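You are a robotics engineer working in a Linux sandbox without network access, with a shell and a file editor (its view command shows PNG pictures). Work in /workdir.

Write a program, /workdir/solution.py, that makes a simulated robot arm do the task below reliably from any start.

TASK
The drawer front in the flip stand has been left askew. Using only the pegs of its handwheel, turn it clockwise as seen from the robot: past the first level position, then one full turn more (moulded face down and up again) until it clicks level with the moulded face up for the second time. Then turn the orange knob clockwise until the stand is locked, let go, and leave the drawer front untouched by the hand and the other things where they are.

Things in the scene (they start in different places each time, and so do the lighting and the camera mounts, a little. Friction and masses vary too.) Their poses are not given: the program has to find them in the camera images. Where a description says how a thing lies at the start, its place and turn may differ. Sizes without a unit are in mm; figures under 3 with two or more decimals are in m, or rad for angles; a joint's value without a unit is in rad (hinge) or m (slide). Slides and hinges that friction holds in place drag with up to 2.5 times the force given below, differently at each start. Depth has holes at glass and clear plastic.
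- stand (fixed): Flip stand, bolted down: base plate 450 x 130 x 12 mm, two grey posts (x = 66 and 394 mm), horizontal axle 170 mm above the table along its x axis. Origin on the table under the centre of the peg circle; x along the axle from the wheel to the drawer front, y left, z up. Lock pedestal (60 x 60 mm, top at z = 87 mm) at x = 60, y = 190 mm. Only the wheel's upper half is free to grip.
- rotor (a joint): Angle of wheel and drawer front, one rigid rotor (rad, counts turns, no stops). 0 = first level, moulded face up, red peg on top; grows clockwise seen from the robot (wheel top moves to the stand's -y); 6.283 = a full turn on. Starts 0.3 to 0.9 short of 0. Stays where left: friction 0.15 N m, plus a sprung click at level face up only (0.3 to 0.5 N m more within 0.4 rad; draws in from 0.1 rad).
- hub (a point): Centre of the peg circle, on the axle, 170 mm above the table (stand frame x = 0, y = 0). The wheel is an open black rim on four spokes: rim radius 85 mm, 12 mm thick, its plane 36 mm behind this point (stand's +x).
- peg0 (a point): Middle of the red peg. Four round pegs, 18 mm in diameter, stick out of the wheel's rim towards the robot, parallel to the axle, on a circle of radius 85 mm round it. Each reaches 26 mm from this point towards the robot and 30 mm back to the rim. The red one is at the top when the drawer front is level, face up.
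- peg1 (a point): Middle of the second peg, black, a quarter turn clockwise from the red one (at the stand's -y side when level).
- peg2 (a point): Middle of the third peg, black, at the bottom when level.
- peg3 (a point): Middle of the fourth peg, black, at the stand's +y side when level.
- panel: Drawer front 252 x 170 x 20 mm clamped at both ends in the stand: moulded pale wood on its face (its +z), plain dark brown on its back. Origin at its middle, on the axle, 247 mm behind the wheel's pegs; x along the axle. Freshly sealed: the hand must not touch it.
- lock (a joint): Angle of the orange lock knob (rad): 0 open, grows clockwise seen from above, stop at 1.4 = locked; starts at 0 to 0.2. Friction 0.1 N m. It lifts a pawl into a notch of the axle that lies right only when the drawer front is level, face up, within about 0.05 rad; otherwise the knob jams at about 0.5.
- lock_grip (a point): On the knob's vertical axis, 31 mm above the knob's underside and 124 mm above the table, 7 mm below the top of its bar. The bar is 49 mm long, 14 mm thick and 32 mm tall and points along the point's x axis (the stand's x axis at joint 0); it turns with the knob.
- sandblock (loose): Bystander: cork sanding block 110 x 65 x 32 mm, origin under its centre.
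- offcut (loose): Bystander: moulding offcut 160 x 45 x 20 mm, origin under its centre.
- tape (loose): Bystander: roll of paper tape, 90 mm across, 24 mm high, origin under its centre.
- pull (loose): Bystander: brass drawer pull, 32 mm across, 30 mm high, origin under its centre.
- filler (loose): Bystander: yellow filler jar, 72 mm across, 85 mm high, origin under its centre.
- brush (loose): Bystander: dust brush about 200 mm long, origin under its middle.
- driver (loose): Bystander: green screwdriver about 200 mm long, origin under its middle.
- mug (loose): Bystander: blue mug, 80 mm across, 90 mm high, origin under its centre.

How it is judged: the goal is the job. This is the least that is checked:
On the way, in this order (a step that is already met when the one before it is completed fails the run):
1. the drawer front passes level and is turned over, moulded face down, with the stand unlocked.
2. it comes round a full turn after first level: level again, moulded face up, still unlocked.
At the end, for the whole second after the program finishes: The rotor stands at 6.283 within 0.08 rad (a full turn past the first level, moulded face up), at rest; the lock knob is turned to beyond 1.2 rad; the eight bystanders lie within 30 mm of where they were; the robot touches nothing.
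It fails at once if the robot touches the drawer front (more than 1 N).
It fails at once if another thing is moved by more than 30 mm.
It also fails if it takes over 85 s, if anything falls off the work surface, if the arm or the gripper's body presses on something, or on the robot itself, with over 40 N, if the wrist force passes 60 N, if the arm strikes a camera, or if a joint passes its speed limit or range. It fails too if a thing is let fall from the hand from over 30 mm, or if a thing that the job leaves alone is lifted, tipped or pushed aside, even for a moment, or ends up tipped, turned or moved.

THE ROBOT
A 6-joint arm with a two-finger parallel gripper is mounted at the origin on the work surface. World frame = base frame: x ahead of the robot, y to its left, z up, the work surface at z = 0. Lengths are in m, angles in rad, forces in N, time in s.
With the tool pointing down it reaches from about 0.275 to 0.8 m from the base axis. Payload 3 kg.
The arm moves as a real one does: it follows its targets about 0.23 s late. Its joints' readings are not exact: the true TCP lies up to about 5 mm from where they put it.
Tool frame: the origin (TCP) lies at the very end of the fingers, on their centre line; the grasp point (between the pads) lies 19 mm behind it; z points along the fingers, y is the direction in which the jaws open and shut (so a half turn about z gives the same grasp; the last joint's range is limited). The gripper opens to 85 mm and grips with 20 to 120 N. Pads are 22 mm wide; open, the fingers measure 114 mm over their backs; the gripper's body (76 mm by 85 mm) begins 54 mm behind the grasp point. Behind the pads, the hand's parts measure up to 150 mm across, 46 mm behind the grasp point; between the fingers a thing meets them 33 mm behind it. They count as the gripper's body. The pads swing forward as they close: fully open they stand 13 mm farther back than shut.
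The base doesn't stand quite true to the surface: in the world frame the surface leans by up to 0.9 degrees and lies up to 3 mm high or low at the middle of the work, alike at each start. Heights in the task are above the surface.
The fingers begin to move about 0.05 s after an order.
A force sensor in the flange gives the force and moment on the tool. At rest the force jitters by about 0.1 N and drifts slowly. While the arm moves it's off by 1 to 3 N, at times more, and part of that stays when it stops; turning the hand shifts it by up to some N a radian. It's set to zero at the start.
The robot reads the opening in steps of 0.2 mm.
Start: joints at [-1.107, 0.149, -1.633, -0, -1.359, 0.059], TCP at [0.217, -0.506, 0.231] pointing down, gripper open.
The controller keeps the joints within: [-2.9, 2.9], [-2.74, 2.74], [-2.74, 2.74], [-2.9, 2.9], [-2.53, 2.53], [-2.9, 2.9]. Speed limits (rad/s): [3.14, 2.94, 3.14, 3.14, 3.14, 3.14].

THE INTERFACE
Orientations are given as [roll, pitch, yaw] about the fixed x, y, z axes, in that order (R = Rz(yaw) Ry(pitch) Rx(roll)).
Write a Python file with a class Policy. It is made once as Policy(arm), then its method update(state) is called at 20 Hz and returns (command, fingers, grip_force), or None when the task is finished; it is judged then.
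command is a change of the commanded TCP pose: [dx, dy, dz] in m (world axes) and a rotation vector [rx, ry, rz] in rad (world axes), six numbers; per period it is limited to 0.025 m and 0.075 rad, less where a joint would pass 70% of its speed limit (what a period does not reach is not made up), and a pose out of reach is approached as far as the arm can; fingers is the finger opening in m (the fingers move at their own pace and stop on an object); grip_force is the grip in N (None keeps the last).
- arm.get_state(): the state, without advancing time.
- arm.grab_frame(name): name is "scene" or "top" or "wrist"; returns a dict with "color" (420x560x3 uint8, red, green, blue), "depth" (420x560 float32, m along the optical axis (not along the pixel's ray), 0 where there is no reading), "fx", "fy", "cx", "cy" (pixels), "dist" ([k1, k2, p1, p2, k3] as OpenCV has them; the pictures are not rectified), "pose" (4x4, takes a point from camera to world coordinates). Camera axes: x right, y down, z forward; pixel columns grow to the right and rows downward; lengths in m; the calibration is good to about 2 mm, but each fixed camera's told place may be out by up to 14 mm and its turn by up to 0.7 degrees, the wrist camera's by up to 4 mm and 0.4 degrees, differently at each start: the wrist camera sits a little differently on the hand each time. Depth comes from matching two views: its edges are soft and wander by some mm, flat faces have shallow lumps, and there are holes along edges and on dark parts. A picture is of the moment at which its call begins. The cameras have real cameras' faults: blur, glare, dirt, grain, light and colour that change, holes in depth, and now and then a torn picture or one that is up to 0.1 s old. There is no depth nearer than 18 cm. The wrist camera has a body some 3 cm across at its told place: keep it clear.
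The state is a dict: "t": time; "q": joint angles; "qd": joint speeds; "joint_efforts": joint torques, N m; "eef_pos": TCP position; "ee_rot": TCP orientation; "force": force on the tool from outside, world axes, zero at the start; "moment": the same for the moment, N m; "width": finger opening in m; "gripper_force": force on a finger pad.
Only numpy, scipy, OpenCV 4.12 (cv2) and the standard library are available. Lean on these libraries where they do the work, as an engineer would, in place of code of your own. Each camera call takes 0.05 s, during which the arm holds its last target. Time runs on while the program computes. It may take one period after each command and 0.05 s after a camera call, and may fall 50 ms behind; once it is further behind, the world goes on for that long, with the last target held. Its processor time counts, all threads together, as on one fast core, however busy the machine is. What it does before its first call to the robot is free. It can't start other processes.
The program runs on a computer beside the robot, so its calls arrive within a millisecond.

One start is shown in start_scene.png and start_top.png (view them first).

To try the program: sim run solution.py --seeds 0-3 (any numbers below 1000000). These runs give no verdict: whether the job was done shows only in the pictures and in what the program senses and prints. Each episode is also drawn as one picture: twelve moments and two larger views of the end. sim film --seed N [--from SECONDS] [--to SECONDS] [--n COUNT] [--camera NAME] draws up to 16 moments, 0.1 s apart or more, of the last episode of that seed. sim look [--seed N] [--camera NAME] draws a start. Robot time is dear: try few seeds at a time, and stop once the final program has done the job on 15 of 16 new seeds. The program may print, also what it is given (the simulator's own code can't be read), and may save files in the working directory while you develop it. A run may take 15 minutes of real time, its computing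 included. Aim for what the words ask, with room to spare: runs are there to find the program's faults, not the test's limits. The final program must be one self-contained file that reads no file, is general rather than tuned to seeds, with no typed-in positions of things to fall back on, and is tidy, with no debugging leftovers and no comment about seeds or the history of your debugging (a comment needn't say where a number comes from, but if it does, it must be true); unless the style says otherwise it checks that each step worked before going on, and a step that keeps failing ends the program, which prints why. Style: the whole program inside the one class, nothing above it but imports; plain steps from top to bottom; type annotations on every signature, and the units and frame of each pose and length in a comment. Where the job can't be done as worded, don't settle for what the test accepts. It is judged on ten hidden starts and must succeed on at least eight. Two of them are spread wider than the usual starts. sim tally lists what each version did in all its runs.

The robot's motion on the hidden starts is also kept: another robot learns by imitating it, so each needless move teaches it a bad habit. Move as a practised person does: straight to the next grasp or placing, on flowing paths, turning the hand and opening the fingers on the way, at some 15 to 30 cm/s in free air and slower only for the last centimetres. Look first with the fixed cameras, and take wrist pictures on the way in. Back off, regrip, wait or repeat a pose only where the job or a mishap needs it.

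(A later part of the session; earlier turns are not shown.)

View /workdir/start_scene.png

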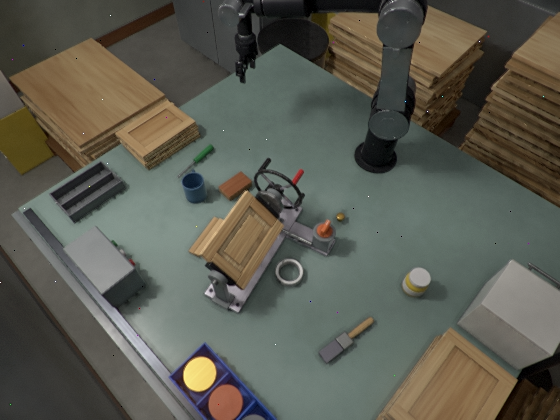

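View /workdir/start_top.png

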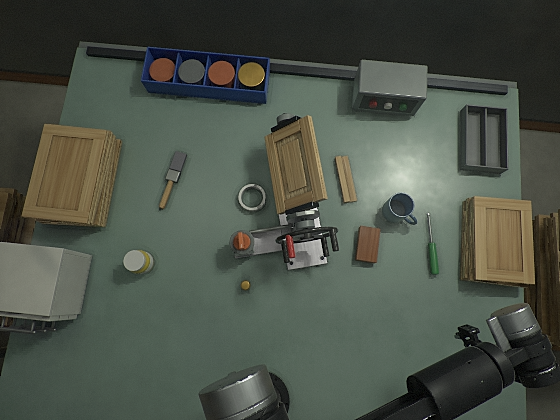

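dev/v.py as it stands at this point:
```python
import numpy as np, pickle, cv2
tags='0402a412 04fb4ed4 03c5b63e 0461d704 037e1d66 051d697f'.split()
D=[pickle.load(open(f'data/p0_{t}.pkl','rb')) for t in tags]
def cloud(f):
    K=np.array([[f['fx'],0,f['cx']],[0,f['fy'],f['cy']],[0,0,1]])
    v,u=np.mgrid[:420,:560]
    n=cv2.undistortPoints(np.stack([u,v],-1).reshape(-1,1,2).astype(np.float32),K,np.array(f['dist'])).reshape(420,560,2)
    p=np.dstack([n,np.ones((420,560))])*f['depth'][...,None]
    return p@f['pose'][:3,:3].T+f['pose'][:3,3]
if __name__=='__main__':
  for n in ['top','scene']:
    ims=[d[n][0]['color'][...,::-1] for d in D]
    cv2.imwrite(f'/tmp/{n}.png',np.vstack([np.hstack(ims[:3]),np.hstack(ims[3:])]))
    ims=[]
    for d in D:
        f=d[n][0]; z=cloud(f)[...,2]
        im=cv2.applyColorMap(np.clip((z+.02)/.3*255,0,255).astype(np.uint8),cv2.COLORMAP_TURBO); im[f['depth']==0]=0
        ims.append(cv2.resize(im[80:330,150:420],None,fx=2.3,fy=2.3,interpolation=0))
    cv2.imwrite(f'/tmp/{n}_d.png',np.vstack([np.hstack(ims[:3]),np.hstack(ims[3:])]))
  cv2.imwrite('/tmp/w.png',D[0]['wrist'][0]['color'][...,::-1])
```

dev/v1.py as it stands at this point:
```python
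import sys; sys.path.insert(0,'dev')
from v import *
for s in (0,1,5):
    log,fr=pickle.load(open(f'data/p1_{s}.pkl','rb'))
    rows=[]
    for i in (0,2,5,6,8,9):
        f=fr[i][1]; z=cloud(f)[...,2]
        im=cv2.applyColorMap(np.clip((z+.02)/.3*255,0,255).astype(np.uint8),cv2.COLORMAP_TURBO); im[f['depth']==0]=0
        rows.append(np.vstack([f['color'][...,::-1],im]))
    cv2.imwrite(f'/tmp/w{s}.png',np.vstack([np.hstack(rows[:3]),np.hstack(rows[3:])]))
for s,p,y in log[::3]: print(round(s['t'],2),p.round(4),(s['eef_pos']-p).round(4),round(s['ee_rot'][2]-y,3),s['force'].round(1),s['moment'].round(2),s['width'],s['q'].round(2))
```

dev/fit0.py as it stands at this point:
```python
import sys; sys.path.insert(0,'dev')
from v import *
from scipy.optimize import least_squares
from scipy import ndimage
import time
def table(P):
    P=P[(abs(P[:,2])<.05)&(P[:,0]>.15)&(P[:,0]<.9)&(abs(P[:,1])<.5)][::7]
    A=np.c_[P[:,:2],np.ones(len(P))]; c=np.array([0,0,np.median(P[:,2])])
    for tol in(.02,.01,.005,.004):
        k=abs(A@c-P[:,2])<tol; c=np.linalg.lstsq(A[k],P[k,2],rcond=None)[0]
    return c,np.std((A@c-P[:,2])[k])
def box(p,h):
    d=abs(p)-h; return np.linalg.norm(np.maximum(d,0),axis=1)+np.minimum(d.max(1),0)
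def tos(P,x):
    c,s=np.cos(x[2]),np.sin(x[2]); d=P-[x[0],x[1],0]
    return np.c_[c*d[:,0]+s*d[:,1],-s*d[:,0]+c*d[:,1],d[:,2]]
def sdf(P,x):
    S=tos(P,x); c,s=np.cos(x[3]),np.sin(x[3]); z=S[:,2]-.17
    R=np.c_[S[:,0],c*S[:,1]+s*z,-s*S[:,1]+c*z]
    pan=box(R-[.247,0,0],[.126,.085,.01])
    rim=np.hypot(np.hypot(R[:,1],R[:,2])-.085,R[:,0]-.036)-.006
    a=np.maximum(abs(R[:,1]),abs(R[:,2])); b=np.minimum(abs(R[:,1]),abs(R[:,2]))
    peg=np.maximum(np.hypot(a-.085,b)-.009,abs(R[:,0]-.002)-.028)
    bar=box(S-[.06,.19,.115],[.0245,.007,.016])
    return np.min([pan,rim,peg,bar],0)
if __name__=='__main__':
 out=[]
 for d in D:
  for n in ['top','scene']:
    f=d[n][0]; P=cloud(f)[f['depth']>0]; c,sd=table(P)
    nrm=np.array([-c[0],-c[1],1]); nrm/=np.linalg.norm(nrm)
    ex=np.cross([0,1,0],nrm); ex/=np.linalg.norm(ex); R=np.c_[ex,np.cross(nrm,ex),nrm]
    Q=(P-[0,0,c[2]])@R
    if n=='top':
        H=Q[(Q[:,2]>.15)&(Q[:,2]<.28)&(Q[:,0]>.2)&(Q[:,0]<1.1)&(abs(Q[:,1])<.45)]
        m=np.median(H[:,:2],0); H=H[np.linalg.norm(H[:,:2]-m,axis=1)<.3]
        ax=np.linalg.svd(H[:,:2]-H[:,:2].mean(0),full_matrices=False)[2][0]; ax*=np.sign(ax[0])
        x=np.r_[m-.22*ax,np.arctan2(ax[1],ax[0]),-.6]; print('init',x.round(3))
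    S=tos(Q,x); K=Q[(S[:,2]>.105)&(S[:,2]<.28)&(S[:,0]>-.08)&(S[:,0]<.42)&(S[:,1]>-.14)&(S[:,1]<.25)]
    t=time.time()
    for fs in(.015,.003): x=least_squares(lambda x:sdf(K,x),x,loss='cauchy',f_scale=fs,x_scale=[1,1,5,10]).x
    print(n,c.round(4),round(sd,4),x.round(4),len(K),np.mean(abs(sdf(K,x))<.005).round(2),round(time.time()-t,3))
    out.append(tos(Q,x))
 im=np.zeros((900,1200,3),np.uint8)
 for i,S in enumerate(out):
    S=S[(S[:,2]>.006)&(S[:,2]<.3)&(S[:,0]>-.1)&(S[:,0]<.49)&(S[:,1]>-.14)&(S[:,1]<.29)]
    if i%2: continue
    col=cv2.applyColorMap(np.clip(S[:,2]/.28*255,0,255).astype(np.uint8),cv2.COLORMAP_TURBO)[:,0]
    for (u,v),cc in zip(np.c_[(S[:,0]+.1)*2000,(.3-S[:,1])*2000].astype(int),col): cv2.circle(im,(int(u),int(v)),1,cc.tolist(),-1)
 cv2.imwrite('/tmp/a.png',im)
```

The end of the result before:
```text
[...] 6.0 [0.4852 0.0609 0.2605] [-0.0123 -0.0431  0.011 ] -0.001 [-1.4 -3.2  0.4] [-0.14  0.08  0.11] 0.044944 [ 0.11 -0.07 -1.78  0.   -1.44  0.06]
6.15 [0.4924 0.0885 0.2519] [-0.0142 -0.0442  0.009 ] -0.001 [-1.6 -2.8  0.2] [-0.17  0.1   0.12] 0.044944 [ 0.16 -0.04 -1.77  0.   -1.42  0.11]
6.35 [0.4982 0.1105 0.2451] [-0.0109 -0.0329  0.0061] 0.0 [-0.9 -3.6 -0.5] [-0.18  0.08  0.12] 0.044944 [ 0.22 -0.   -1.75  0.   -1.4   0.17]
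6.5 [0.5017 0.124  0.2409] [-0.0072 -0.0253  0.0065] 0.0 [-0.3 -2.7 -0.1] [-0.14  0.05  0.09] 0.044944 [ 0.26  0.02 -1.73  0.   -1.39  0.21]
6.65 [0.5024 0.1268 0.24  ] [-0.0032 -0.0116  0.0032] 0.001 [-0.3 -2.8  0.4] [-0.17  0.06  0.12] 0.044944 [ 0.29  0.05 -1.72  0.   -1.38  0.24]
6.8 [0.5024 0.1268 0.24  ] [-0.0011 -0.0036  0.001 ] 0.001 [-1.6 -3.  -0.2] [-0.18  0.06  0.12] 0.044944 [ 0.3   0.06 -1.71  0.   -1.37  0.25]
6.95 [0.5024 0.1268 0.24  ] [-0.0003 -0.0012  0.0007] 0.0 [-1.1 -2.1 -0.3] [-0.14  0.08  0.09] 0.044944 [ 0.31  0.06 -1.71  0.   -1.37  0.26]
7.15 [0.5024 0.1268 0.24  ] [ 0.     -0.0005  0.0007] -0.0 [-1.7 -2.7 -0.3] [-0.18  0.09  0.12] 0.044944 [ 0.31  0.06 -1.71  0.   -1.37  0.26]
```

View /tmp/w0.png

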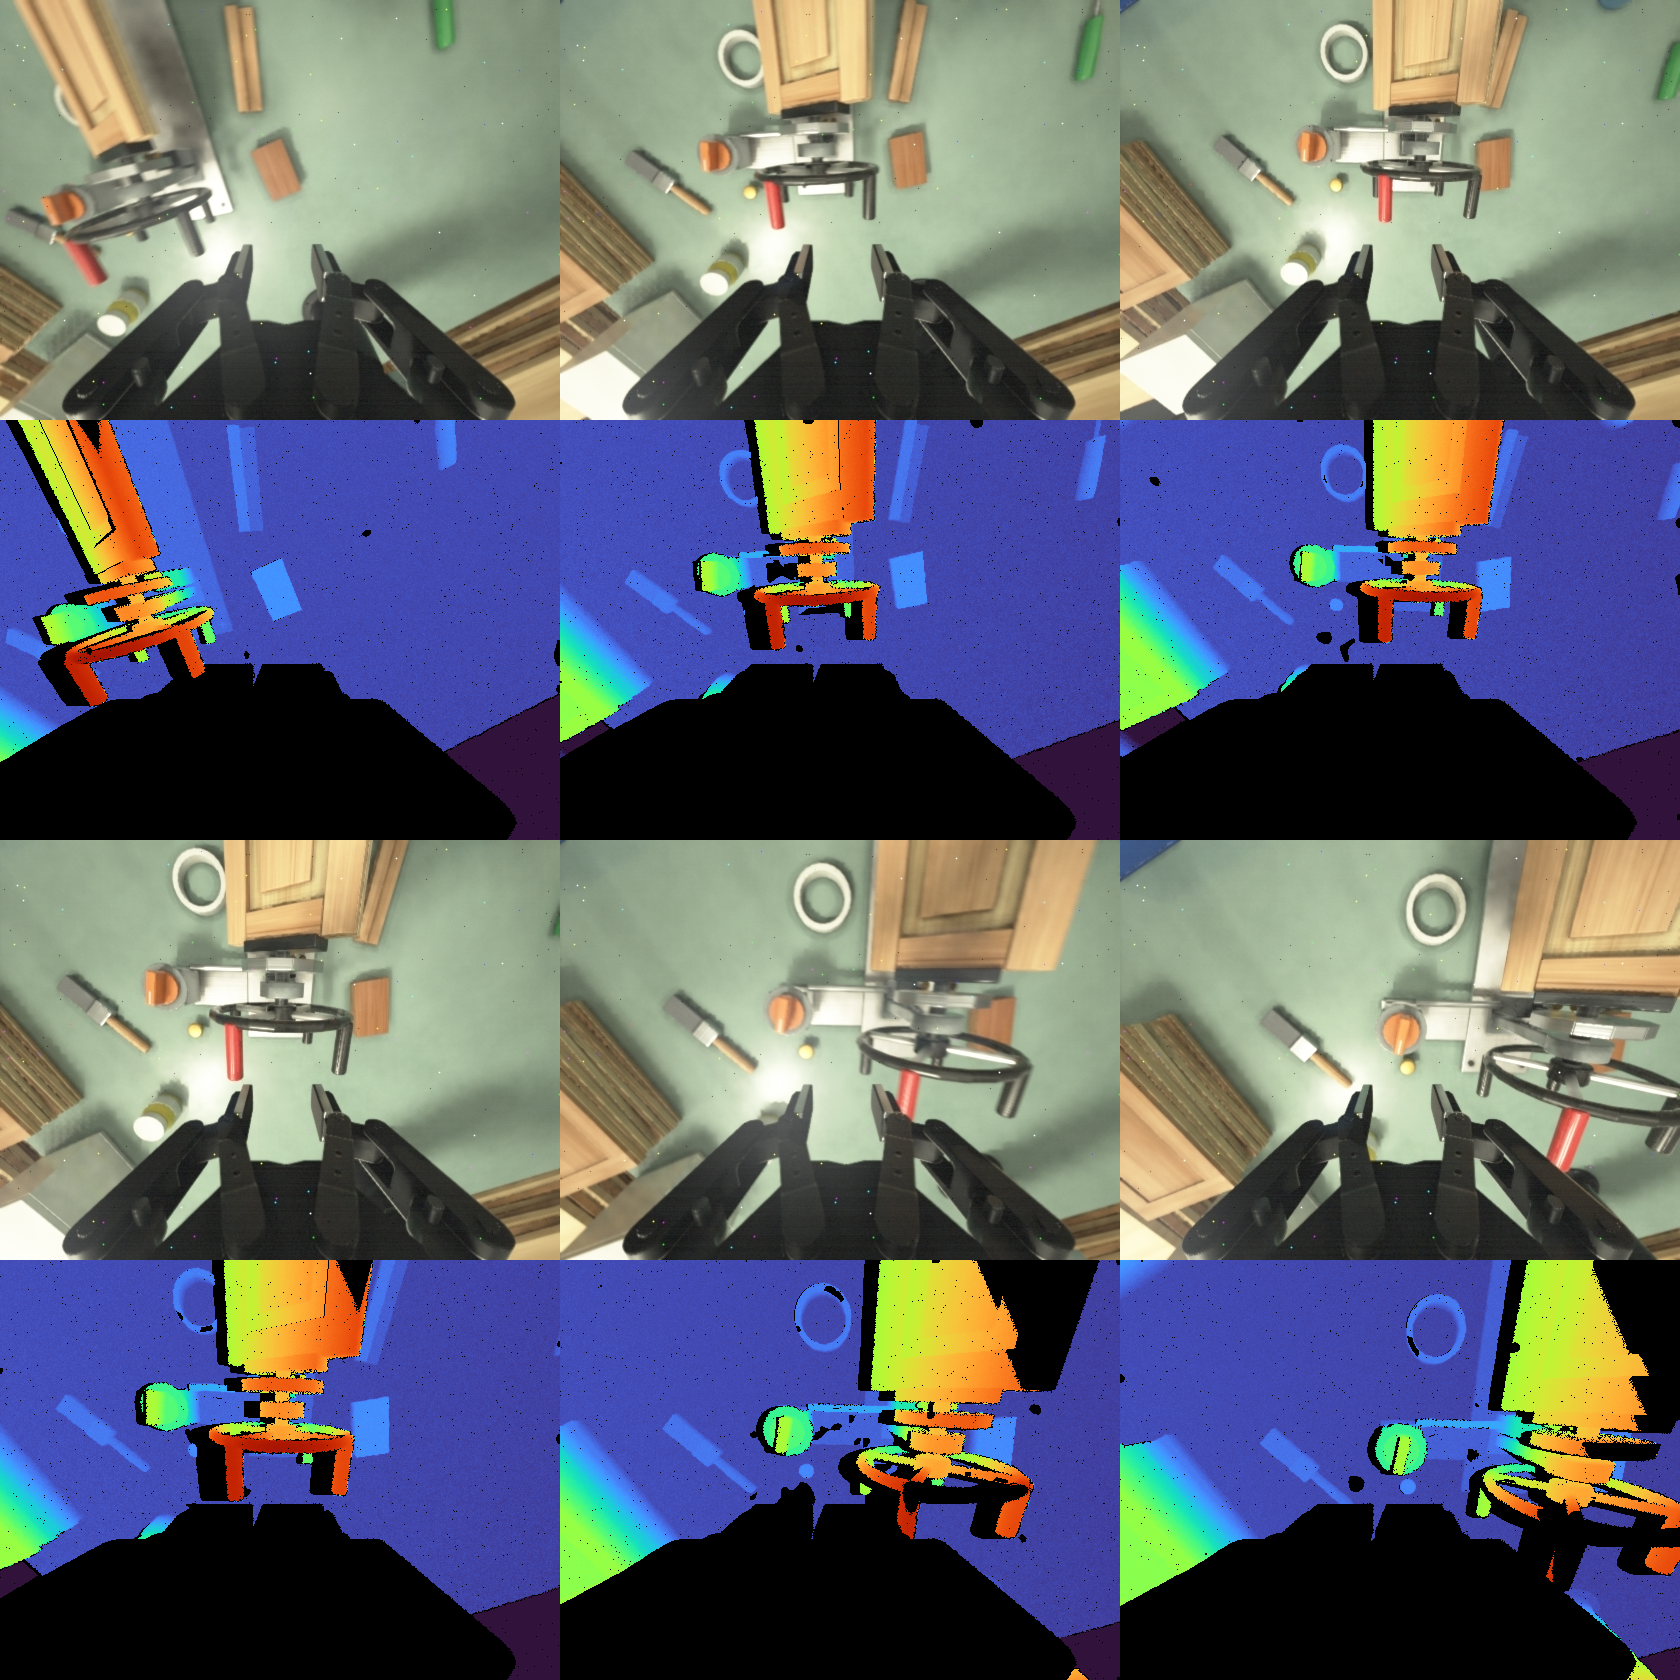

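```bash
cd /workdir; cat > dev/fit1.py <<'E'
import sys; sys.path.insert(0,'dev')
from fit0 import *
G={0:(0.45,0.056,-0.42,-.74),1:(0.50,0.02,0.48,-.8),5:(0.452,-0.066,0.05,-.42)}
def level(f):
    P=cloud(f)[f['depth']>0]; c,sd=table(P)
    nrm=np.array([-c[0],-c[1],1]); nrm/=np.linalg.norm(nrm)
    ex=np.cross([0,1,0],nrm); ex/=np.linalg.norm(ex); R=np.c_[ex,np.cross(nrm,ex),nrm]
    return (P-[0,0,c[2]])@R,c
ims=[]
for s in G:
    log,fr=pickle.load(open(f'data/p1_{s}.pkl','rb'))
    for i,(st,f) in enumerate(fr):
        Q,c=level(f); x=np.array(G[s])
        S=tos(Q,x); K=Q[(S[:,2]>.105)&(S[:,2]<.28)&(S[:,0]>-.08)&(S[:,0]<.05)&(S[:,1]>-.14)&(S[:,1]<.12)|(S[:,2]>.122)&(np.hypot(S[:,0]-.06,S[:,1]-.19)<.05)][::2]
        for fs in(.008,.002): x=least_squares(lambda x:sdf(K,x),x,loss='cauchy',f_scale=fs,x_scale=[1,1,5,10]).x
        print(s,i,c.round(4),x.round(4),len(K),np.mean(abs(sdf(K,x))<.003).round(2))
        if i==5:
            S=tos(Q,x); S=S[(S[:,2]>.06)&(S[:,2]<.3)&(S[:,0]>-.1)&(S[:,0]<.49)&(S[:,1]>-.14)&(S[:,1]<.29)]
            cc,ss=np.cos(x[3]),np.sin(x[3]); z=S[:,2]-.17
            R=np.c_[S[:,0],cc*S[:,1]-ss*z,ss*S[:,1]+cc*z]
            R2=np.c_[S[:,0],cc*S[:,1]+ss*z,-ss*S[:,1]+cc*z]
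            def plot(a,b,col):
                im=np.zeros((520,640,3),np.uint8)
                for g in np.arange(-.1,.3,.02):
                    im[:,np.clip(int((g+.1)*2000+.5),0,639)]=50; im[np.clip(int((.12-g)*2000+.5),0,519)]=50
                im[240]=120; im[:,200]=120
                col=cv2.applyColorMap(np.clip(col*255,0,255).astype(np.uint8),cv2.COLORMAP_TURBO)[:,0]
                u=((a+.1)*2000).astype(int); v=((.12-b)*2000).astype(int); k=(u>=0)&(u<640)&(v>=0)&(v<520)
                im[v[k],u[k]]=col[k]; return im
            ims.append(np.hstack([plot(R[:,0],R[:,1],R[:,2]*5+.5),plot(R[:,1],R[:,2],R[:,0]*3+.2),plot(R[:,0],R[:,2],R[:,1]*5+.5)]))
cv2.imwrite('/tmp/a.png',np.vstack(ims))
E
sed -i 's/R=np.c_\[S\[:,0\],c\*S\[:,1\]+s\*z,-s\*S\[:,1\]+c\*z\]/R=np.c_[S[:,0],c*S[:,1]+s*z,-s*S[:,1]+c*z]/' dev/fit0.py; sed -i 's/R2=np/R=np/' dev/fit1.py; python3 dev/fit1.py
```

View /tmp/a.png

```text
0 0 [0.0032 0.0009 0.0031] [ 0.4528  0.0526 -0.4527 -0.6086] 2507 0.82
0 1 [0.0024 0.0033 0.0028] [ 0.4538  0.0531 -0.4545 -0.6082] 2054 0.82
0 2 [0.0017 0.0047 0.0024] [ 0.4545  0.0532 -0.4529 -0.6088] 1871 0.83
0 3 [0.0008 0.0057 0.0023] [ 0.4549  0.053  -0.4519 -0.6089] 1697 0.83
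0 4 [0.0008 0.006  0.0022] [ 0.4547  0.0531 -0.4532 -0.6108] 1663 0.82
0 5 [0.0009 0.0058 0.0022] [ 0.4549  0.0529 -0.4512 -0.6114] 1673 0.82
0 6 [0.0012 0.0053 0.0023] [ 0.4545  0.0527 -0.4527 -0.6087] 2584 0.81
0 7 [0.0009 0.0058 0.002 ] [ 0.4547  0.0523 -0.4505 -0.609 ] 2523 0.76
0 8 [0.0006 0.0063 0.0013] [ 0.4554  0.0516 -0.4489 -0.6089] 2284 0.7
0 9 [0.0002 0.0069 0.0004] [ 0.4645  0.0583 -0.4493 -0.6867] 2343 0.47
1 0 [-0.0004 -0.0021  0.0033] [ 0.5052  0.0084  0.4438 -0.877 ] 3206 0.74
1 1 [-0.0009 -0.0003  0.0032] [ 0.506   0.0086  0.4438 -0.8779] 2913 0.81
1 2 [-0.0015  0.0005  0.0032] [ 0.5062  0.0083  0.4405 -0.8778] 1730 0.96
1 3 [-0.0018  0.0015  0.0031] [ 0.5065  0.0081  0.4435 -0.8766] 1711 0.83
1 4 [-0.0019  0.0014  0.0031] [ 0.5065  0.008   0.4455 -0.8769] 1759 0.79
1 5 [-0.002   0.0015  0.0031] [ 0.5066  0.0079  0.4462 -0.8768] 1769 0.8
1 6 [-0.0015  0.0012  0.0029] [ 0.5062  0.0075  0.4444 -0.8757] 2644 0.79
1 7 [-0.0021  0.0019  0.003 ] [ 0.5067  0.0079  0.4467 -0.8768] 2694 0.72
1 8 [-0.0026  0.0028  0.0029] [ 0.5073  0.0086  0.4466 -0.8761] 2770 0.69
1 9 [-0.0036  0.0039  0.0027] [ 0.5083  0.009   0.4472 -0.879 ] 2836 0.61
5 0 [ 0.0009 -0.0062 -0.0009] [ 0.4583 -0.0637  0.07   -0.4172] 3082 0.78
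5 1 [ 0.0014 -0.0045 -0.001 ] [ 0.4596 -0.0628  0.0695 -0.4175] 1835 0.92
5 2 [ 0.0014 -0.0032 -0.0011] [ 0.4603 -0.0622  0.0723 -0.4166] 1352 0.98
5 3 [ 0.0012 -0.0023 -0.0012] [ 0.4609 -0.0619  0.0728 -0.4172] 1468 0.86
5 4 [ 0.0011 -0.0021 -0.0011] [ 0.461  -0.0619  0.0704 -0.4172] 1449 0.84
5 5 [ 0.0014 -0.0021 -0.0013] [ 0.4611 -0.0617  0.0705 -0.4171] 1471 0.85
5 6 [ 0.0014 -0.0026 -0.0012] [ 0.4605 -0.062   0.069  -0.4172] 2120 0.82
5 7 [ 0.0012 -0.0019 -0.0012] [ 0.4608 -0.0619  0.0715 -0.4171] 2141 0.78
5 8 [ 0.0008 -0.0006 -0.0013] [ 0.4611 -0.0616  0.0736 -0.418 ] 1686 0.63
5 9 [-0.      0.0005 -0.0013] [ 0.4614 -0.0615  0.0742 -0.4177] 1955 0.61
```

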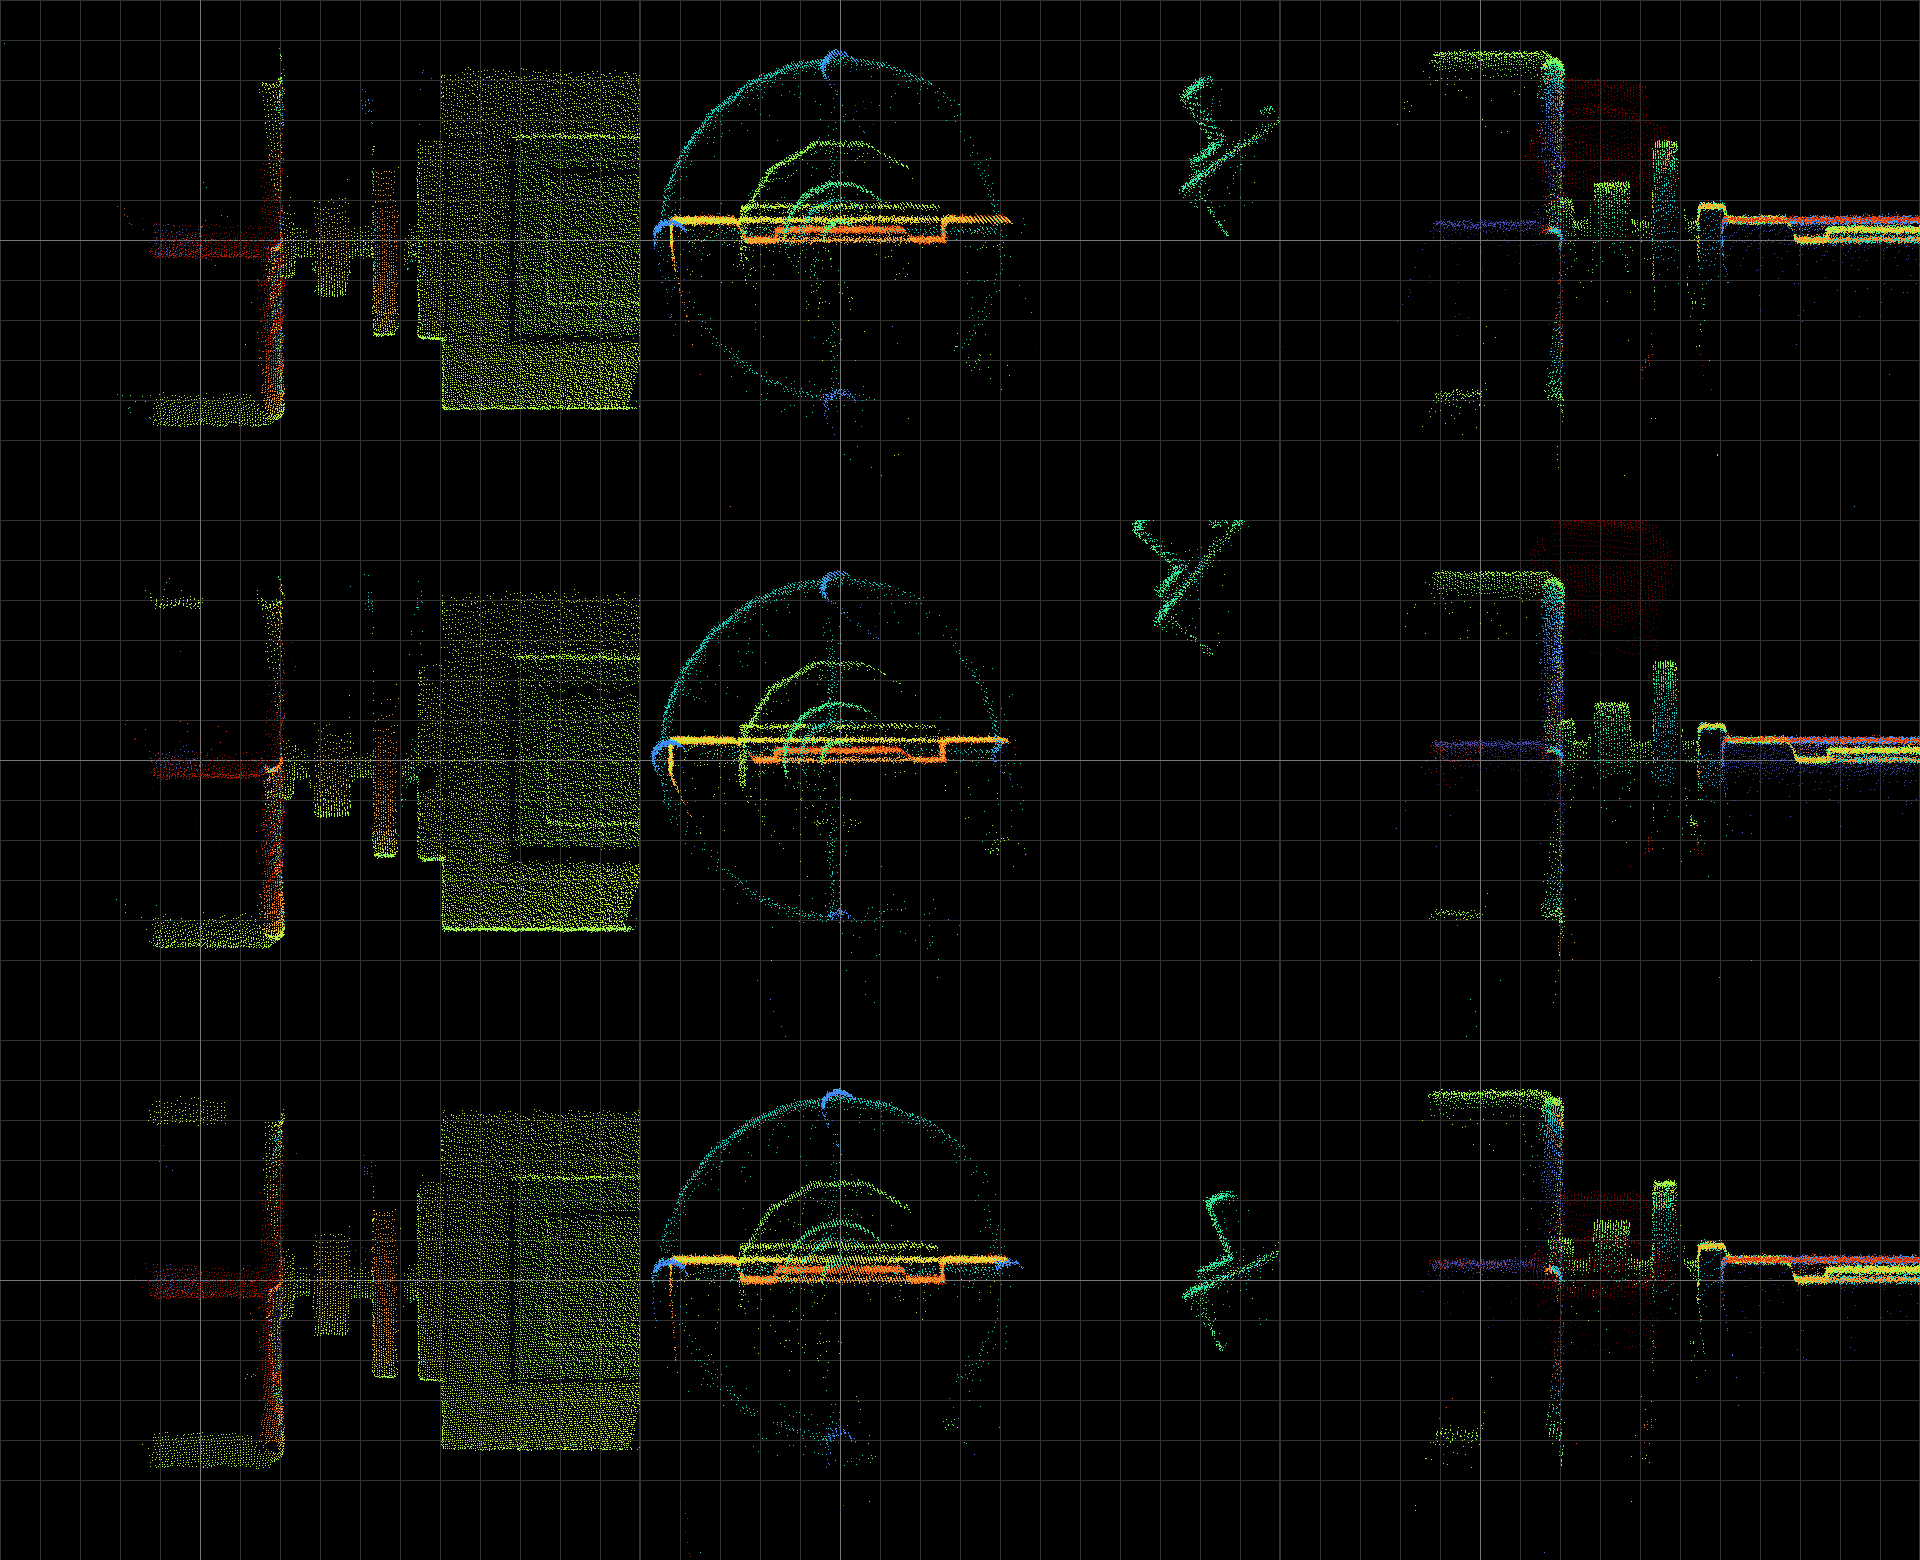

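```bash
cd /workdir; cat > solution.py <<'E'
from typing import Any, Callable, Generator, Optional

import cv2
import numpy as np
from scipy.optimize import least_squares
from scipy.spatial.transform import Rotation


class Policy:
    """Turns the flip stand's handwheel a full turn past level, then locks the stand.

    The hand points down throughout. It takes the peg that is coming up, carries it over the top
    of the wheel (the round peg turns between the pads) and reaches back for the next one.

    Units are m, rad, N and s. Frames:
      world  the robot's base frame.
      table  the world frame tilted and raised onto the work surface as one picture shows it.
      stand  origin on the table under the peg circle, x along the axle to the drawer front, z up.
    A "fit" is [x, y, yaw, rotor, lock]: the stand's pose in the table frame and its two joints.
    """

    Command = tuple[np.ndarray, float, float]  # TCP step (m, rad, world), opening (m), grip (N)
    Steps = Generator[Command, None, Any]

    # The stand (m, stand frame; angles in rad).
    AXLE_HEIGHT = 0.170
    PEG_CIRCLE = 0.085
    PEG_WIDTH = 0.018
    KNOB_GRIP = np.array([0.060, 0.190, 0.124])
    BAR_WIDTH = 0.014
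    LOCK_STOP = 1.4

    # The hand and its motion.
    PERIOD = 0.05  # s
    PAD_DEPTH = 0.019  # m, from the TCP back to the grasp point
    OPENING = 0.050  # m, between the pads while they are lowered over a peg or the bar
    PEG_FORCE = 20.0  # N, light enough for the peg to turn between the pads
    KNOB_FORCE = 40.0  # N
    FREE_SPEED = 0.26  # m/s
    WHEEL_SPEED = 0.14  # m/s, along the peg circle
    HANDOVER = 0.9  # rad past the top at which a peg is let go
    LEVEL_TOLERANCE = 0.02  # rad
    TRIES = 3

    def __init__(self, arm: Any) -> None:
        self.arm = arm
        self.state = arm.get_state()
        self.position = np.array(self.state["eef_pos"])  # commanded TCP, m, world
        self.yaw = float(self.state["ee_rot"][2])  # commanded turn of the hand, rad, world
        self.fingers = self.OPENING  # commanded opening, m
        self.grip = self.PEG_FORCE  # commanded grip, N
        self.stand = np.eye(4)  # stand frame to world, m
        self.rotor = 0.0  # rad, 0 at the first level position
        self.lock = 0.0  # rad, 0 open
        self.steps = self.do_job()

    def update(self, state: dict) -> Optional[Command]:
        self.state = state
        try:
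            return next(self.steps, None)
        except RuntimeError as fault:
            print(f"Stopped at {state['t']:.1f} s: {fault}")
            return None

    # ---------------------------------------------------------------- the job

    def do_job(self) -> Steps:
        self.find_stand()
        # The red peg, the three black ones as they come up, and the red one again.
        for quarter in range(5):
            top = quarter * np.pi / 2  # rotor angle at which this peg is uppermost, rad
            yield from self.take_peg(top, look=quarter == 0)
            yield from self.turn_wheel(top, top + (self.HANDOVER if quarter < 4 else 0.0))
        yield from self.set_level()
        yield from self.take_knob()
        yield from self.turn_knob()
        yield from self.withdraw()
        print("done")

    def take_peg(self, top: float, look: bool) -> Steps:
        goal = lambda: self.peg_pose(self.rotor - top)
        if look:
            yield from self.reach(goal, 0.10, 0.24, look=True)
        else:
            yield from self.reach(goal, 0.07, 0.07, look=False)
        held = yield from self.close_on(self.PEG_WIDTH, self.PEG_FORCE)
        if not held:
            raise RuntimeError("no peg")

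    def turn_wheel(self, top: float, end: float) -> Steps:
        start = self.rotor
        length = abs(end - start) * self.PEG_CIRCLE
        for share in self.pace(lambda: length, length, self.WHEEL_SPEED):
            self.rotor = start + share * (end - start)
            yield self.command(*self.peg_pose(self.rotor - top))
        yield from self.settle(0.002)

    def set_level(self) -> Steps:
        for _ in range(self.TRIES):
            yield from self.settle(0.0007)
            stand = self.stand
            self.look("wrist")
            error = self.rotor - 2 * np.pi
            print("level error", error)
            if abs(error) < self.LEVEL_TOLERANCE:
                return
            start = self.position.copy()
            for share in self.pace(lambda: 0.004, 0.004, 0.03):
                yield self.command(start + share * error * self.PEG_CIRCLE * stand[:3, 1], self.yaw)

    def take_knob(self) -> Steps:
        yield from self.reach(self.knob_pose, 0.11, 0.20, look=True)
        held = yield from self.close_on(self.BAR_WIDTH, self.KNOB_FORCE)

    def turn_knob(self) -> Steps:
        start, turn = self.yaw, self.LOCK_STOP - self.lock
        for share in self.pace(lambda: turn * 0.1, turn * 0.1, 0.1):
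            yield self.command(self.position, start - share * turn)
        for _ in range(10):
            yield self.command(self.position, self.yaw)
        self.lock = self.LOCK_STOP

    def withdraw(self) -> Steps:
        self.fingers = self.OPENING
        start = self.position.copy()
        for share in self.pace(lambda: 0.1, 0.1, self.FREE_SPEED):
            yield self.command(start + [0, 0, 0.1 * share], self.yaw)
        yield from self.settle(0.003)
        self.look("wrist")

    # ---------------------------------------------------------------- poses

    def to_world(self, point: np.ndarray) -> np.ndarray:
        """A point of the stand frame in the world frame (m)."""
        return self.stand[:3, :3] @ point + self.stand[:3, 3]

    def stand_yaw(self) -> float:
        """Direction of the axle (rad, world)."""
        return float(np.arctan2(self.stand[1, 0], self.stand[0, 0]))

    def peg_pose(self, angle: float) -> tuple[np.ndarray, float]:
        """TCP (m, world) and hand yaw (rad) that hold a peg `angle` rad clockwise of the top."""
        y = -self.PEG_CIRCLE * np.sin(angle)
        z = self.AXLE_HEIGHT + self.PEG_CIRCLE * np.cos(angle) - self.PAD_DEPTH
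        return self.to_world(np.array([-0.004, y, z])), self.stand_yaw()

    def knob_pose(self) -> tuple[np.ndarray, float]:
        """TCP (m, world) and hand yaw (rad) that hold the knob's bar, tips clear of its disc."""
        tcp = self.KNOB_GRIP + [0.0, 0.0, 0.003 - self.PAD_DEPTH]
        return self.to_world(tcp), self.stand_yaw() - self.lock

    # ---------------------------------------------------------------- motion

    def command(self, position: np.ndarray, yaw: float) -> Command:
        """One period's step towards a TCP position (m, world) and hand yaw (rad, world)."""
        step, turn = position - self.position, yaw - self.yaw
        step = step * min(1.0, 0.024 / max(np.linalg.norm(step), 1e-9))
        turn = float(np.clip(turn, -0.07, 0.07))
        self.position, self.yaw = self.position + step, self.yaw + turn
        return np.r_[step, 0.0, 0.0, turn], self.fingers, self.grip

    def pace(self, limit: Callable[[], float], length: float, top_speed: float) -> Generator[float, None, None]:
        done, speed, last = 0.0, 0.0, self.state["t"] - self.PERIOD
        while done < length:
            dt, last = min(self.state["t"] - last, 2 * self.PERIOD), self.state["t"]
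            left = max(limit() - done, 0.0)
            speed = min(top_speed, speed + 0.8 * dt, np.sqrt(2 * 0.45 * left))
            done = min(done + min(speed * dt, 0.023), max(limit(), done))
            yield done / length

    def reach(self, goal: Callable[[], tuple[np.ndarray, float]], rise: float, drop: float, look: bool) -> Steps:
        self.fingers = self.OPENING
        start, start_yaw = self.position.copy(), self.yaw
        end, end_yaw = goal()
        up = np.array([0.0, 0.0, 1.0])
        u = np.linspace(0.0, 1.0, 80)[:, None]
        blend = 3 * u**2 - 2 * u**3
        lift = 3 * u * (1 - u) * ((1 - u) * rise + u * drop) * up
        path = start + blend * (end - start) + lift
        along = np.r_[0.0, np.cumsum(np.linalg.norm(np.diff(path, axis=0), axis=1))]
        length = along[-1]
        sure, previous, looks, next_look = not look, None, 0, 0.0
        for share in self.pace(lambda: length if sure else length - 0.09, length, self.FREE_SPEED):
            target, target_yaw = goal()
            end = end + np.clip(target - end, -0.003, 0.003)
            end_yaw += float(np.clip(target_yaw - end_yaw, -0.02, 0.02))
            b = np.interp(share * length, along, blend[:, 0])
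            h = np.interp(share * length, along, lift[:, 2])
            yield self.command(start + b * (end - start) + h * up, start_yaw + b * (end_yaw - start_yaw))
            near = np.linalg.norm((self.state["eef_pos"] - end)[:2]) < 0.14
            if not sure and near and self.state["t"] >= next_look:
                looks, next_look = looks + 1, self.state["t"] + 0.19
                if looks > 12:
                    raise RuntimeError("the wrist camera gives no steady view of the stand")
                if self.look("wrist"):
                    sure = previous is not None and np.linalg.norm(goal()[0] - previous) < 0.003
                    previous = goal()[0]
        yield from self.settle(0.004)

    def settle(self, tolerance: float) -> Steps:
        """Let the arm catch up with its target to within `tolerance` (m), or half a second."""
        for _ in range(10):
            if np.linalg.norm(self.state["eef_pos"] - self.position) < tolerance:
                return
            yield self.command(self.position, self.yaw)

    def close_on(self, width: float, force: float) -> Steps:
        """Shut the fingers with `force` (N); true if they stop on something `width` (m) across."""
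        self.fingers, self.grip = 0.0, force
        for _ in range(20):
            before = self.state["width"]
            yield self.command(self.position, self.yaw)
            if self.state["gripper_force"] > 0.4 * force and before - self.state["width"] < 0.001:
                break
        return abs(self.state["width"] - width) < 0.004

    # ---------------------------------------------------------------- perception

    def find_stand(self) -> None:
        """Find the stand with the top camera: it is the long, tall thing on the table."""
        table, points = self.scan("top")
        x, y, z = points.T
        tall = points[(z > 0.15) & (z < 0.28) & (x > 0.2) & (x < 1.1) & (abs(y) < 0.45), :2]
        tall = tall[np.linalg.norm(tall - np.median(tall, axis=0), axis=1) < 0.3]
        axle = np.linalg.svd(tall - tall.mean(axis=0), full_matrices=False)[2][0]
        axle *= np.sign(axle[0])
        guess = np.r_[np.median(tall, axis=0) - 0.22 * axle, np.arctan2(axle[1], axle[0]), -0.6, 0.1]
        guess = self.fit_stand(points, guess, (0.015,), 3)[0]
        fit, match = self.fit_stand(points, guess, (0.006, 0.003), 4)
        self.adopt(table, fit)

    def look(self, camera: str) -> bool:
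        table, points = self.scan(camera)
        stand = np.linalg.solve(table, self.stand)
        guess = np.r_[stand[:2, 3], np.arctan2(stand[1, 0], stand[0, 0]), self.rotor, self.lock]
        fit, match = self.fit_stand(points, guess, (0.008, 0.002), 5)
        if match < 0.5:
            return False
        self.adopt(table, fit)
        return True

    def adopt(self, table: np.ndarray, fit: np.ndarray) -> None:
        """Take over a fit made in the frame `table` (4x4, table to world, m)."""
        pose = np.eye(4)
        pose[:3, :3] = Rotation.from_euler("z", fit[2]).as_matrix()
        pose[:2, 3] = fit[:2]
        self.stand, self.rotor, self.lock = table @ pose, float(fit[3]), float(fit[4])

    def scan(self, camera: str) -> tuple[np.ndarray, np.ndarray]:
        """Take a picture: its table frame (4x4, to world, m) and its points (m, table frame)."""
        frame = self.arm.grab_frame(camera)
        rows, cols = np.nonzero(frame["depth"][::2, ::2] > 0)
        pixels = 2.0 * np.c_[cols, rows]
        matrix = np.array([[frame["fx"], 0, frame["cx"]], [0, frame["fy"], frame["cy"]], [0, 0, 1]])
        rays = cv2.undistortPoints(pixels[:, None], matrix, np.asarray(frame["dist"], float))[:, 0]
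        points = np.c_[rays, np.ones(len(rays))] * frame["depth"][2 * rows, 2 * cols, None]
        points = points @ frame["pose"][:3, :3].T + frame["pose"][:3, 3]

        x, y, z = points.T
        low = points[(abs(z) < 0.05) & (x > 0.15) & (x < 0.9) & (abs(y) < 0.5)][::8]
        basis = np.c_[low[:, :2], np.ones(len(low))]
        plane = np.array([0.0, 0.0, np.median(low[:, 2])])  # z = plane . (x, y, 1)
        for band in (0.02, 0.01, 0.005, 0.004):
            flat = abs(basis @ plane - low[:, 2]) < band
            plane = np.linalg.lstsq(basis[flat], low[flat, 2], rcond=None)[0]
        table = np.eye(4)
        table[:3, :3] = Rotation.from_rotvec([plane[1], -plane[0], 0.0]).as_matrix()
        table[2, 3] = plane[2]
        points = points[z > 0.05]
        return table, (points - table[:3, 3]) @ table[:3, :3]

    def fit_stand(self, points: np.ndarray, guess: np.ndarray, scales: tuple[float, ...], free: int) -> tuple[np.ndarray, float]:
        x, y, z = self.in_stand(points, guess)
        on_rotor = (x > -0.06) & (x < 0.39) & (np.hypot(y, z - self.AXLE_HEIGHT) < 0.12) & (z > 0.09)
        on_knob = (np.hypot(x - self.KNOB_GRIP[0], y - self.KNOB_GRIP[1]) < 0.05) & (z > 0.118) & (z < 0.15)
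        groups = [points[on_rotor & (x < 0.05)], points[on_rotor & (x >= 0.05)], points[on_knob]]
        sample = np.vstack([group[:: len(group) // 250 + 1] for group in groups])
        fit = guess.copy()
        for scale in scales:
            fit[:free] = least_squares(
                lambda head: self.distance(sample, np.r_[head, guess[free:]]), fit[:free], loss="cauchy", f_scale=scale,
                x_scale=[1, 1, 5, 10, 40][:free], ftol=1e-3, max_nfev=10).x
        return fit, float(np.mean(abs(self.distance(sample, fit)) < 0.004))

    @staticmethod
    def in_stand(points: np.ndarray, fit: np.ndarray) -> tuple[np.ndarray, np.ndarray, np.ndarray]:
        """Points of the table frame as x, y, z of the stand frame (m)."""
        dx, dy = points[:, 0] - fit[0], points[:, 1] - fit[1]
        cos, sin = np.cos(fit[2]), np.sin(fit[2])
        return cos * dx + sin * dy, cos * dy - sin * dx, points[:, 2]

    @staticmethod
    def solid(*excess: np.ndarray) -> np.ndarray:
        """Signed distance (m) to a box or cylinder, from how far outside each pair of faces it is."""
        stack = np.array(excess)
        return np.sqrt((np.maximum(stack, 0.0) ** 2).sum(axis=0)) + np.minimum(stack.max(axis=0), 0.0)

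    def distance(self, points: np.ndarray, fit: np.ndarray) -> np.ndarray:
        """Signed distance (m) from points (m, table frame) to the stand's upper parts."""
        x, y, z = self.in_stand(points, fit)
        # Across and above the axle, turning with the rotor.
        cos, sin, height = np.cos(fit[3]), np.sin(fit[3]), z - self.AXLE_HEIGHT
        across, above = abs(cos * y + sin * height), cos * height - sin * y
        radius, lengthwise = np.hypot(y, height), abs(x - 0.247)
        nearest = np.maximum(across, abs(above)), np.minimum(across, abs(above))
        pegs = self.solid(np.hypot(nearest[0] - self.PEG_CIRCLE, nearest[1]) - 0.009, abs(x - 0.002) - 0.028)
        rim = np.hypot(radius - self.PEG_CIRCLE, x - 0.036) - 0.006
        post = self.solid(radius - 0.029, abs(x - 0.066) - 0.009)
        disc = self.solid(radius - 0.049, abs(x - 0.092) - 0.006)
        clamps = self.solid(abs(lengthwise - 0.131) - 0.007, across - 0.050, abs(above) - 0.017)
        board = self.solid(lengthwise - 0.126, across - 0.085, abs(above) - 0.010)
        recess = self.solid(lengthwise - 0.090, across - 0.051, -above)
        field = self.solid(lengthwise - 0.073, across - 0.033, abs(above) - 0.005)
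        # Along and across the knob's bar.
        cos, sin = np.cos(fit[4]), np.sin(fit[4])
        dx, dy = x - self.KNOB_GRIP[0], y - self.KNOB_GRIP[1]
        bar = self.solid(abs(cos * dx - sin * dy) - 0.0245, abs(sin * dx + cos * dy) - 0.007, abs(z - 0.115) - 0.016)
        return np.min([pegs, rim, post, disc, clamps, np.maximum(board, -recess), field, bar], axis=0)
E
cat > dev/tail.py <<'E'

import pickle, time, os
_Base=Policy
class _Arm:
    def __init__(s,arm): s.a=arm; s.fr=[]
    def get_state(s): return s.a.get_state()
    def grab_frame(s,n):
        f=s.a.grab_frame(n); s.fr.append((n,f)); return f
class Policy(_Base):
    def __init__(self,arm):
        super().__init__(_Arm(arm)); self.log=[]; self.fits=[]
    def fit_stand(self,*a,**k):
        t=time.process_time(); r=super().fit_stand(*a,**k)
        print('  fit t=%.2f'%self.state['t'],np.round(r[0],4),np.round(r[1],2),'ms',int(1000*(time.process_time()-t)))
        return r
    def update(self,s):
        r=super().update(s)
        g=self.steps; names=[]
        while g is not None and getattr(g,'gi_frame',None): names.append(g.gi_code.co_name); g=g.gi_yieldfrom
        self.log.append(dict(s,cmd=self.position.copy(),cyaw=self.yaw,rotor=self.rotor,stand=self.stand.copy(),ph='/'.join(names[1:]),r=r))
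        if r is None:
            tag='%.4f'%self.arm.fr[0][1]['pose'][0,3]
            pickle.dump((self.log,self.arm.fr),open(f'data/r_{tag}.pkl','wb')); print('tag',tag)
        return r
E
cat > dev/off.py <<'E'
import sys; sys.path[:0]=['dev','.']
from v import *
import time, solution
class A:
    def get_state(s): return D[0]['state']
    def grab_frame(s,n): return s.f
class P(solution.Policy):
    def fit_stand(s,*a):
        r=super().fit_stand(*a); s.r=r; return r
for s,d in enumerate(D):
    a=A(); p=P(a)
    for k in (0,1):
        a.f=d['top'][k]; t=time.time(); p.find_stand(); print(s,'top',p.r[0].round(4),round(p.r[1],2),round(time.time()-t,3))
    if s in (0,1,5):
        for st,f in pickle.load(open(f'data/p1_{s}.pkl','rb'))[1]:
            a.f=f; t=time.time(); p.look('wrist'); print('   ',p.r[0].round(4),round(p.r[1],2),p.knob_pose()[0].round(4),round(time.time()-t,3))
E
OMP_NUM_THREADS=1 python3 dev/off.py
```

```text
0 top [ 0.4561  0.0538 -0.4693 -0.6133  0.1   ] 0.76 0.041
0 top [ 0.4562  0.0556 -0.4762 -0.6108  0.1   ] 0.76 0.035
    [ 0.4523  0.0527 -0.4509 -0.6074  0.191 ] 0.91 [0.5887 0.1974 0.1132] 0.026
    [ 0.4534  0.0531 -0.4508 -0.6087  0.1542] 0.91 [0.5899 0.1976 0.1128] 0.023
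    [ 0.4544  0.0534 -0.4515 -0.6068  0.1583] 0.91 [0.5911 0.1977 0.1124] 0.023
    [ 0.4544  0.0532 -0.45   -0.607   0.1736] 0.93 [0.591  0.1976 0.112 ] 0.021
    [ 0.4549  0.053  -0.4497 -0.6098  0.2013] 0.93 [0.5914 0.1974 0.1118] 0.024
    [ 0.4546  0.0533 -0.451  -0.6105  0.1982] 0.91 [0.5913 0.1975 0.1119] 0.023
    [ 0.4543  0.0528 -0.4513 -0.6094  0.1955] 0.91 [0.591  0.197  0.1121] 0.025
    [ 0.4547  0.0524 -0.4524 -0.6074  0.1789] 0.89 [0.5915 0.1964 0.1116] 0.025
    [ 0.4551  0.0518 -0.4508 -0.6113  0.1961] 0.85 [0.5918 0.196  0.1109] 0.025
    [ 0.4558  0.0511 -0.4501 -0.609   0.1707] 0.83 [0.5925 0.1954 0.1099] 0.023
1 top [ 0.4877  0.0218  0.4298 -0.8731  0.1   ] 0.74 0.036
1 top [ 0.4853  0.0228  0.4202 -0.8849  0.1   ] 0.73 0.043
    [ 0.4951  0.0038  0.4339 -0.8738 -0.0833] 0.71 [0.4697 0.2016 0.1106] 0.028
    [ 0.506   0.0085  0.4464 -0.8764  0.1186] 0.9 [0.4782 0.2059 0.1108] 0.034
    [ 0.5063  0.0085  0.444  -0.8769  0.091 ] 0.98 [0.479  0.2058 0.1107] 0.026
    [ 0.5064  0.0081  0.4444 -0.8762  0.0926] 0.92 [0.479  0.2053 0.1104] 0.023
    [ 0.5064  0.0079  0.4454 -0.8745  0.1518] 0.89 [0.4789 0.2051 0.1105] 0.024
    [ 0.5066  0.0078  0.447  -0.8763  0.1227] 0.91 [0.4788 0.2049 0.1104] 0.023
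    [ 0.5059  0.0073  0.445  -0.8765  0.1039] 0.92 [0.4785 0.2045 0.1104] 0.025
    [ 0.5064  0.0079  0.4442 -0.875   0.1184] 0.88 [0.4792 0.205  0.1104] 0.025
    [ 0.507   0.0085  0.4435 -0.8764  0.1357] 0.86 [0.48   0.2055 0.1102] 0.024
    [ 0.508   0.0089  0.4461 -0.8767  0.1265] 0.82 [0.4805 0.2058 0.1098] 0.025
2 top [ 0.4554 -0.0789 -0.7535 -0.5922  0.1   ] 0.71 0.034
2 top [ 0.4543 -0.0792 -0.7468 -0.5978  0.1   ] 0.7 0.033
3 top [ 0.4442 -0.0444 -0.2609 -0.718   0.1   ] 0.7 0.034
3 top [ 0.4445 -0.0442 -0.2603 -0.7105  0.1   ] 0.72 0.034
4 top [ 0.5167 -0.0164 -0.5345 -0.6121  0.1   ] 0.69 0.03
4 top [ 0.5226 -0.0198 -0.5364 -0.6059  0.1   ] 0.74 0.043
5 top [ 0.4459 -0.0595  0.048  -0.4205  0.1   ] 0.73 0.039
5 top [ 0.4444 -0.0591  0.0454 -0.4247  0.1   ] 0.73 0.038
    [ 0.4585 -0.0637  0.0703 -0.4162  0.1   ] 0.88 [0.5049 0.1308 0.1067] 0.035
    [ 0.4598 -0.063   0.073  -0.417   0.0696] 0.96 [0.5056 0.1314 0.107 ] 0.024
    [ 0.4603 -0.0623  0.0736 -0.4161  0.0532] 0.98 [0.5061 0.1319 0.1072] 0.022
    [ 0.4605 -0.0619  0.0724 -0.4159  0.0373] 0.93 [0.5065 0.1322 0.1071] 0.023
    [ 0.4606 -0.0617  0.0736 -0.4166  0.0641] 0.92 [0.5064 0.1324 0.1071] 0.023
    [ 0.4609 -0.0616  0.0719 -0.4162  0.0245] 0.92 [0.507  0.1324 0.1072] 0.022
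    [ 0.4601 -0.0619  0.0714 -0.4155  0.0416] 0.91 [0.5063 0.1322 0.1071] 0.024
    [ 0.4606 -0.0617  0.0712 -0.4161  0.0515] 0.89 [0.5068 0.1323 0.1071] 0.024
    [ 0.4608 -0.0613  0.0717 -0.4163  0.0409] 0.82 [0.507  0.1325 0.107 ] 0.025
    [ 0.4613 -0.0616  0.0709 -0.4137  0.0911] 0.81 [0.5076 0.1322 0.1067] 0.022
```

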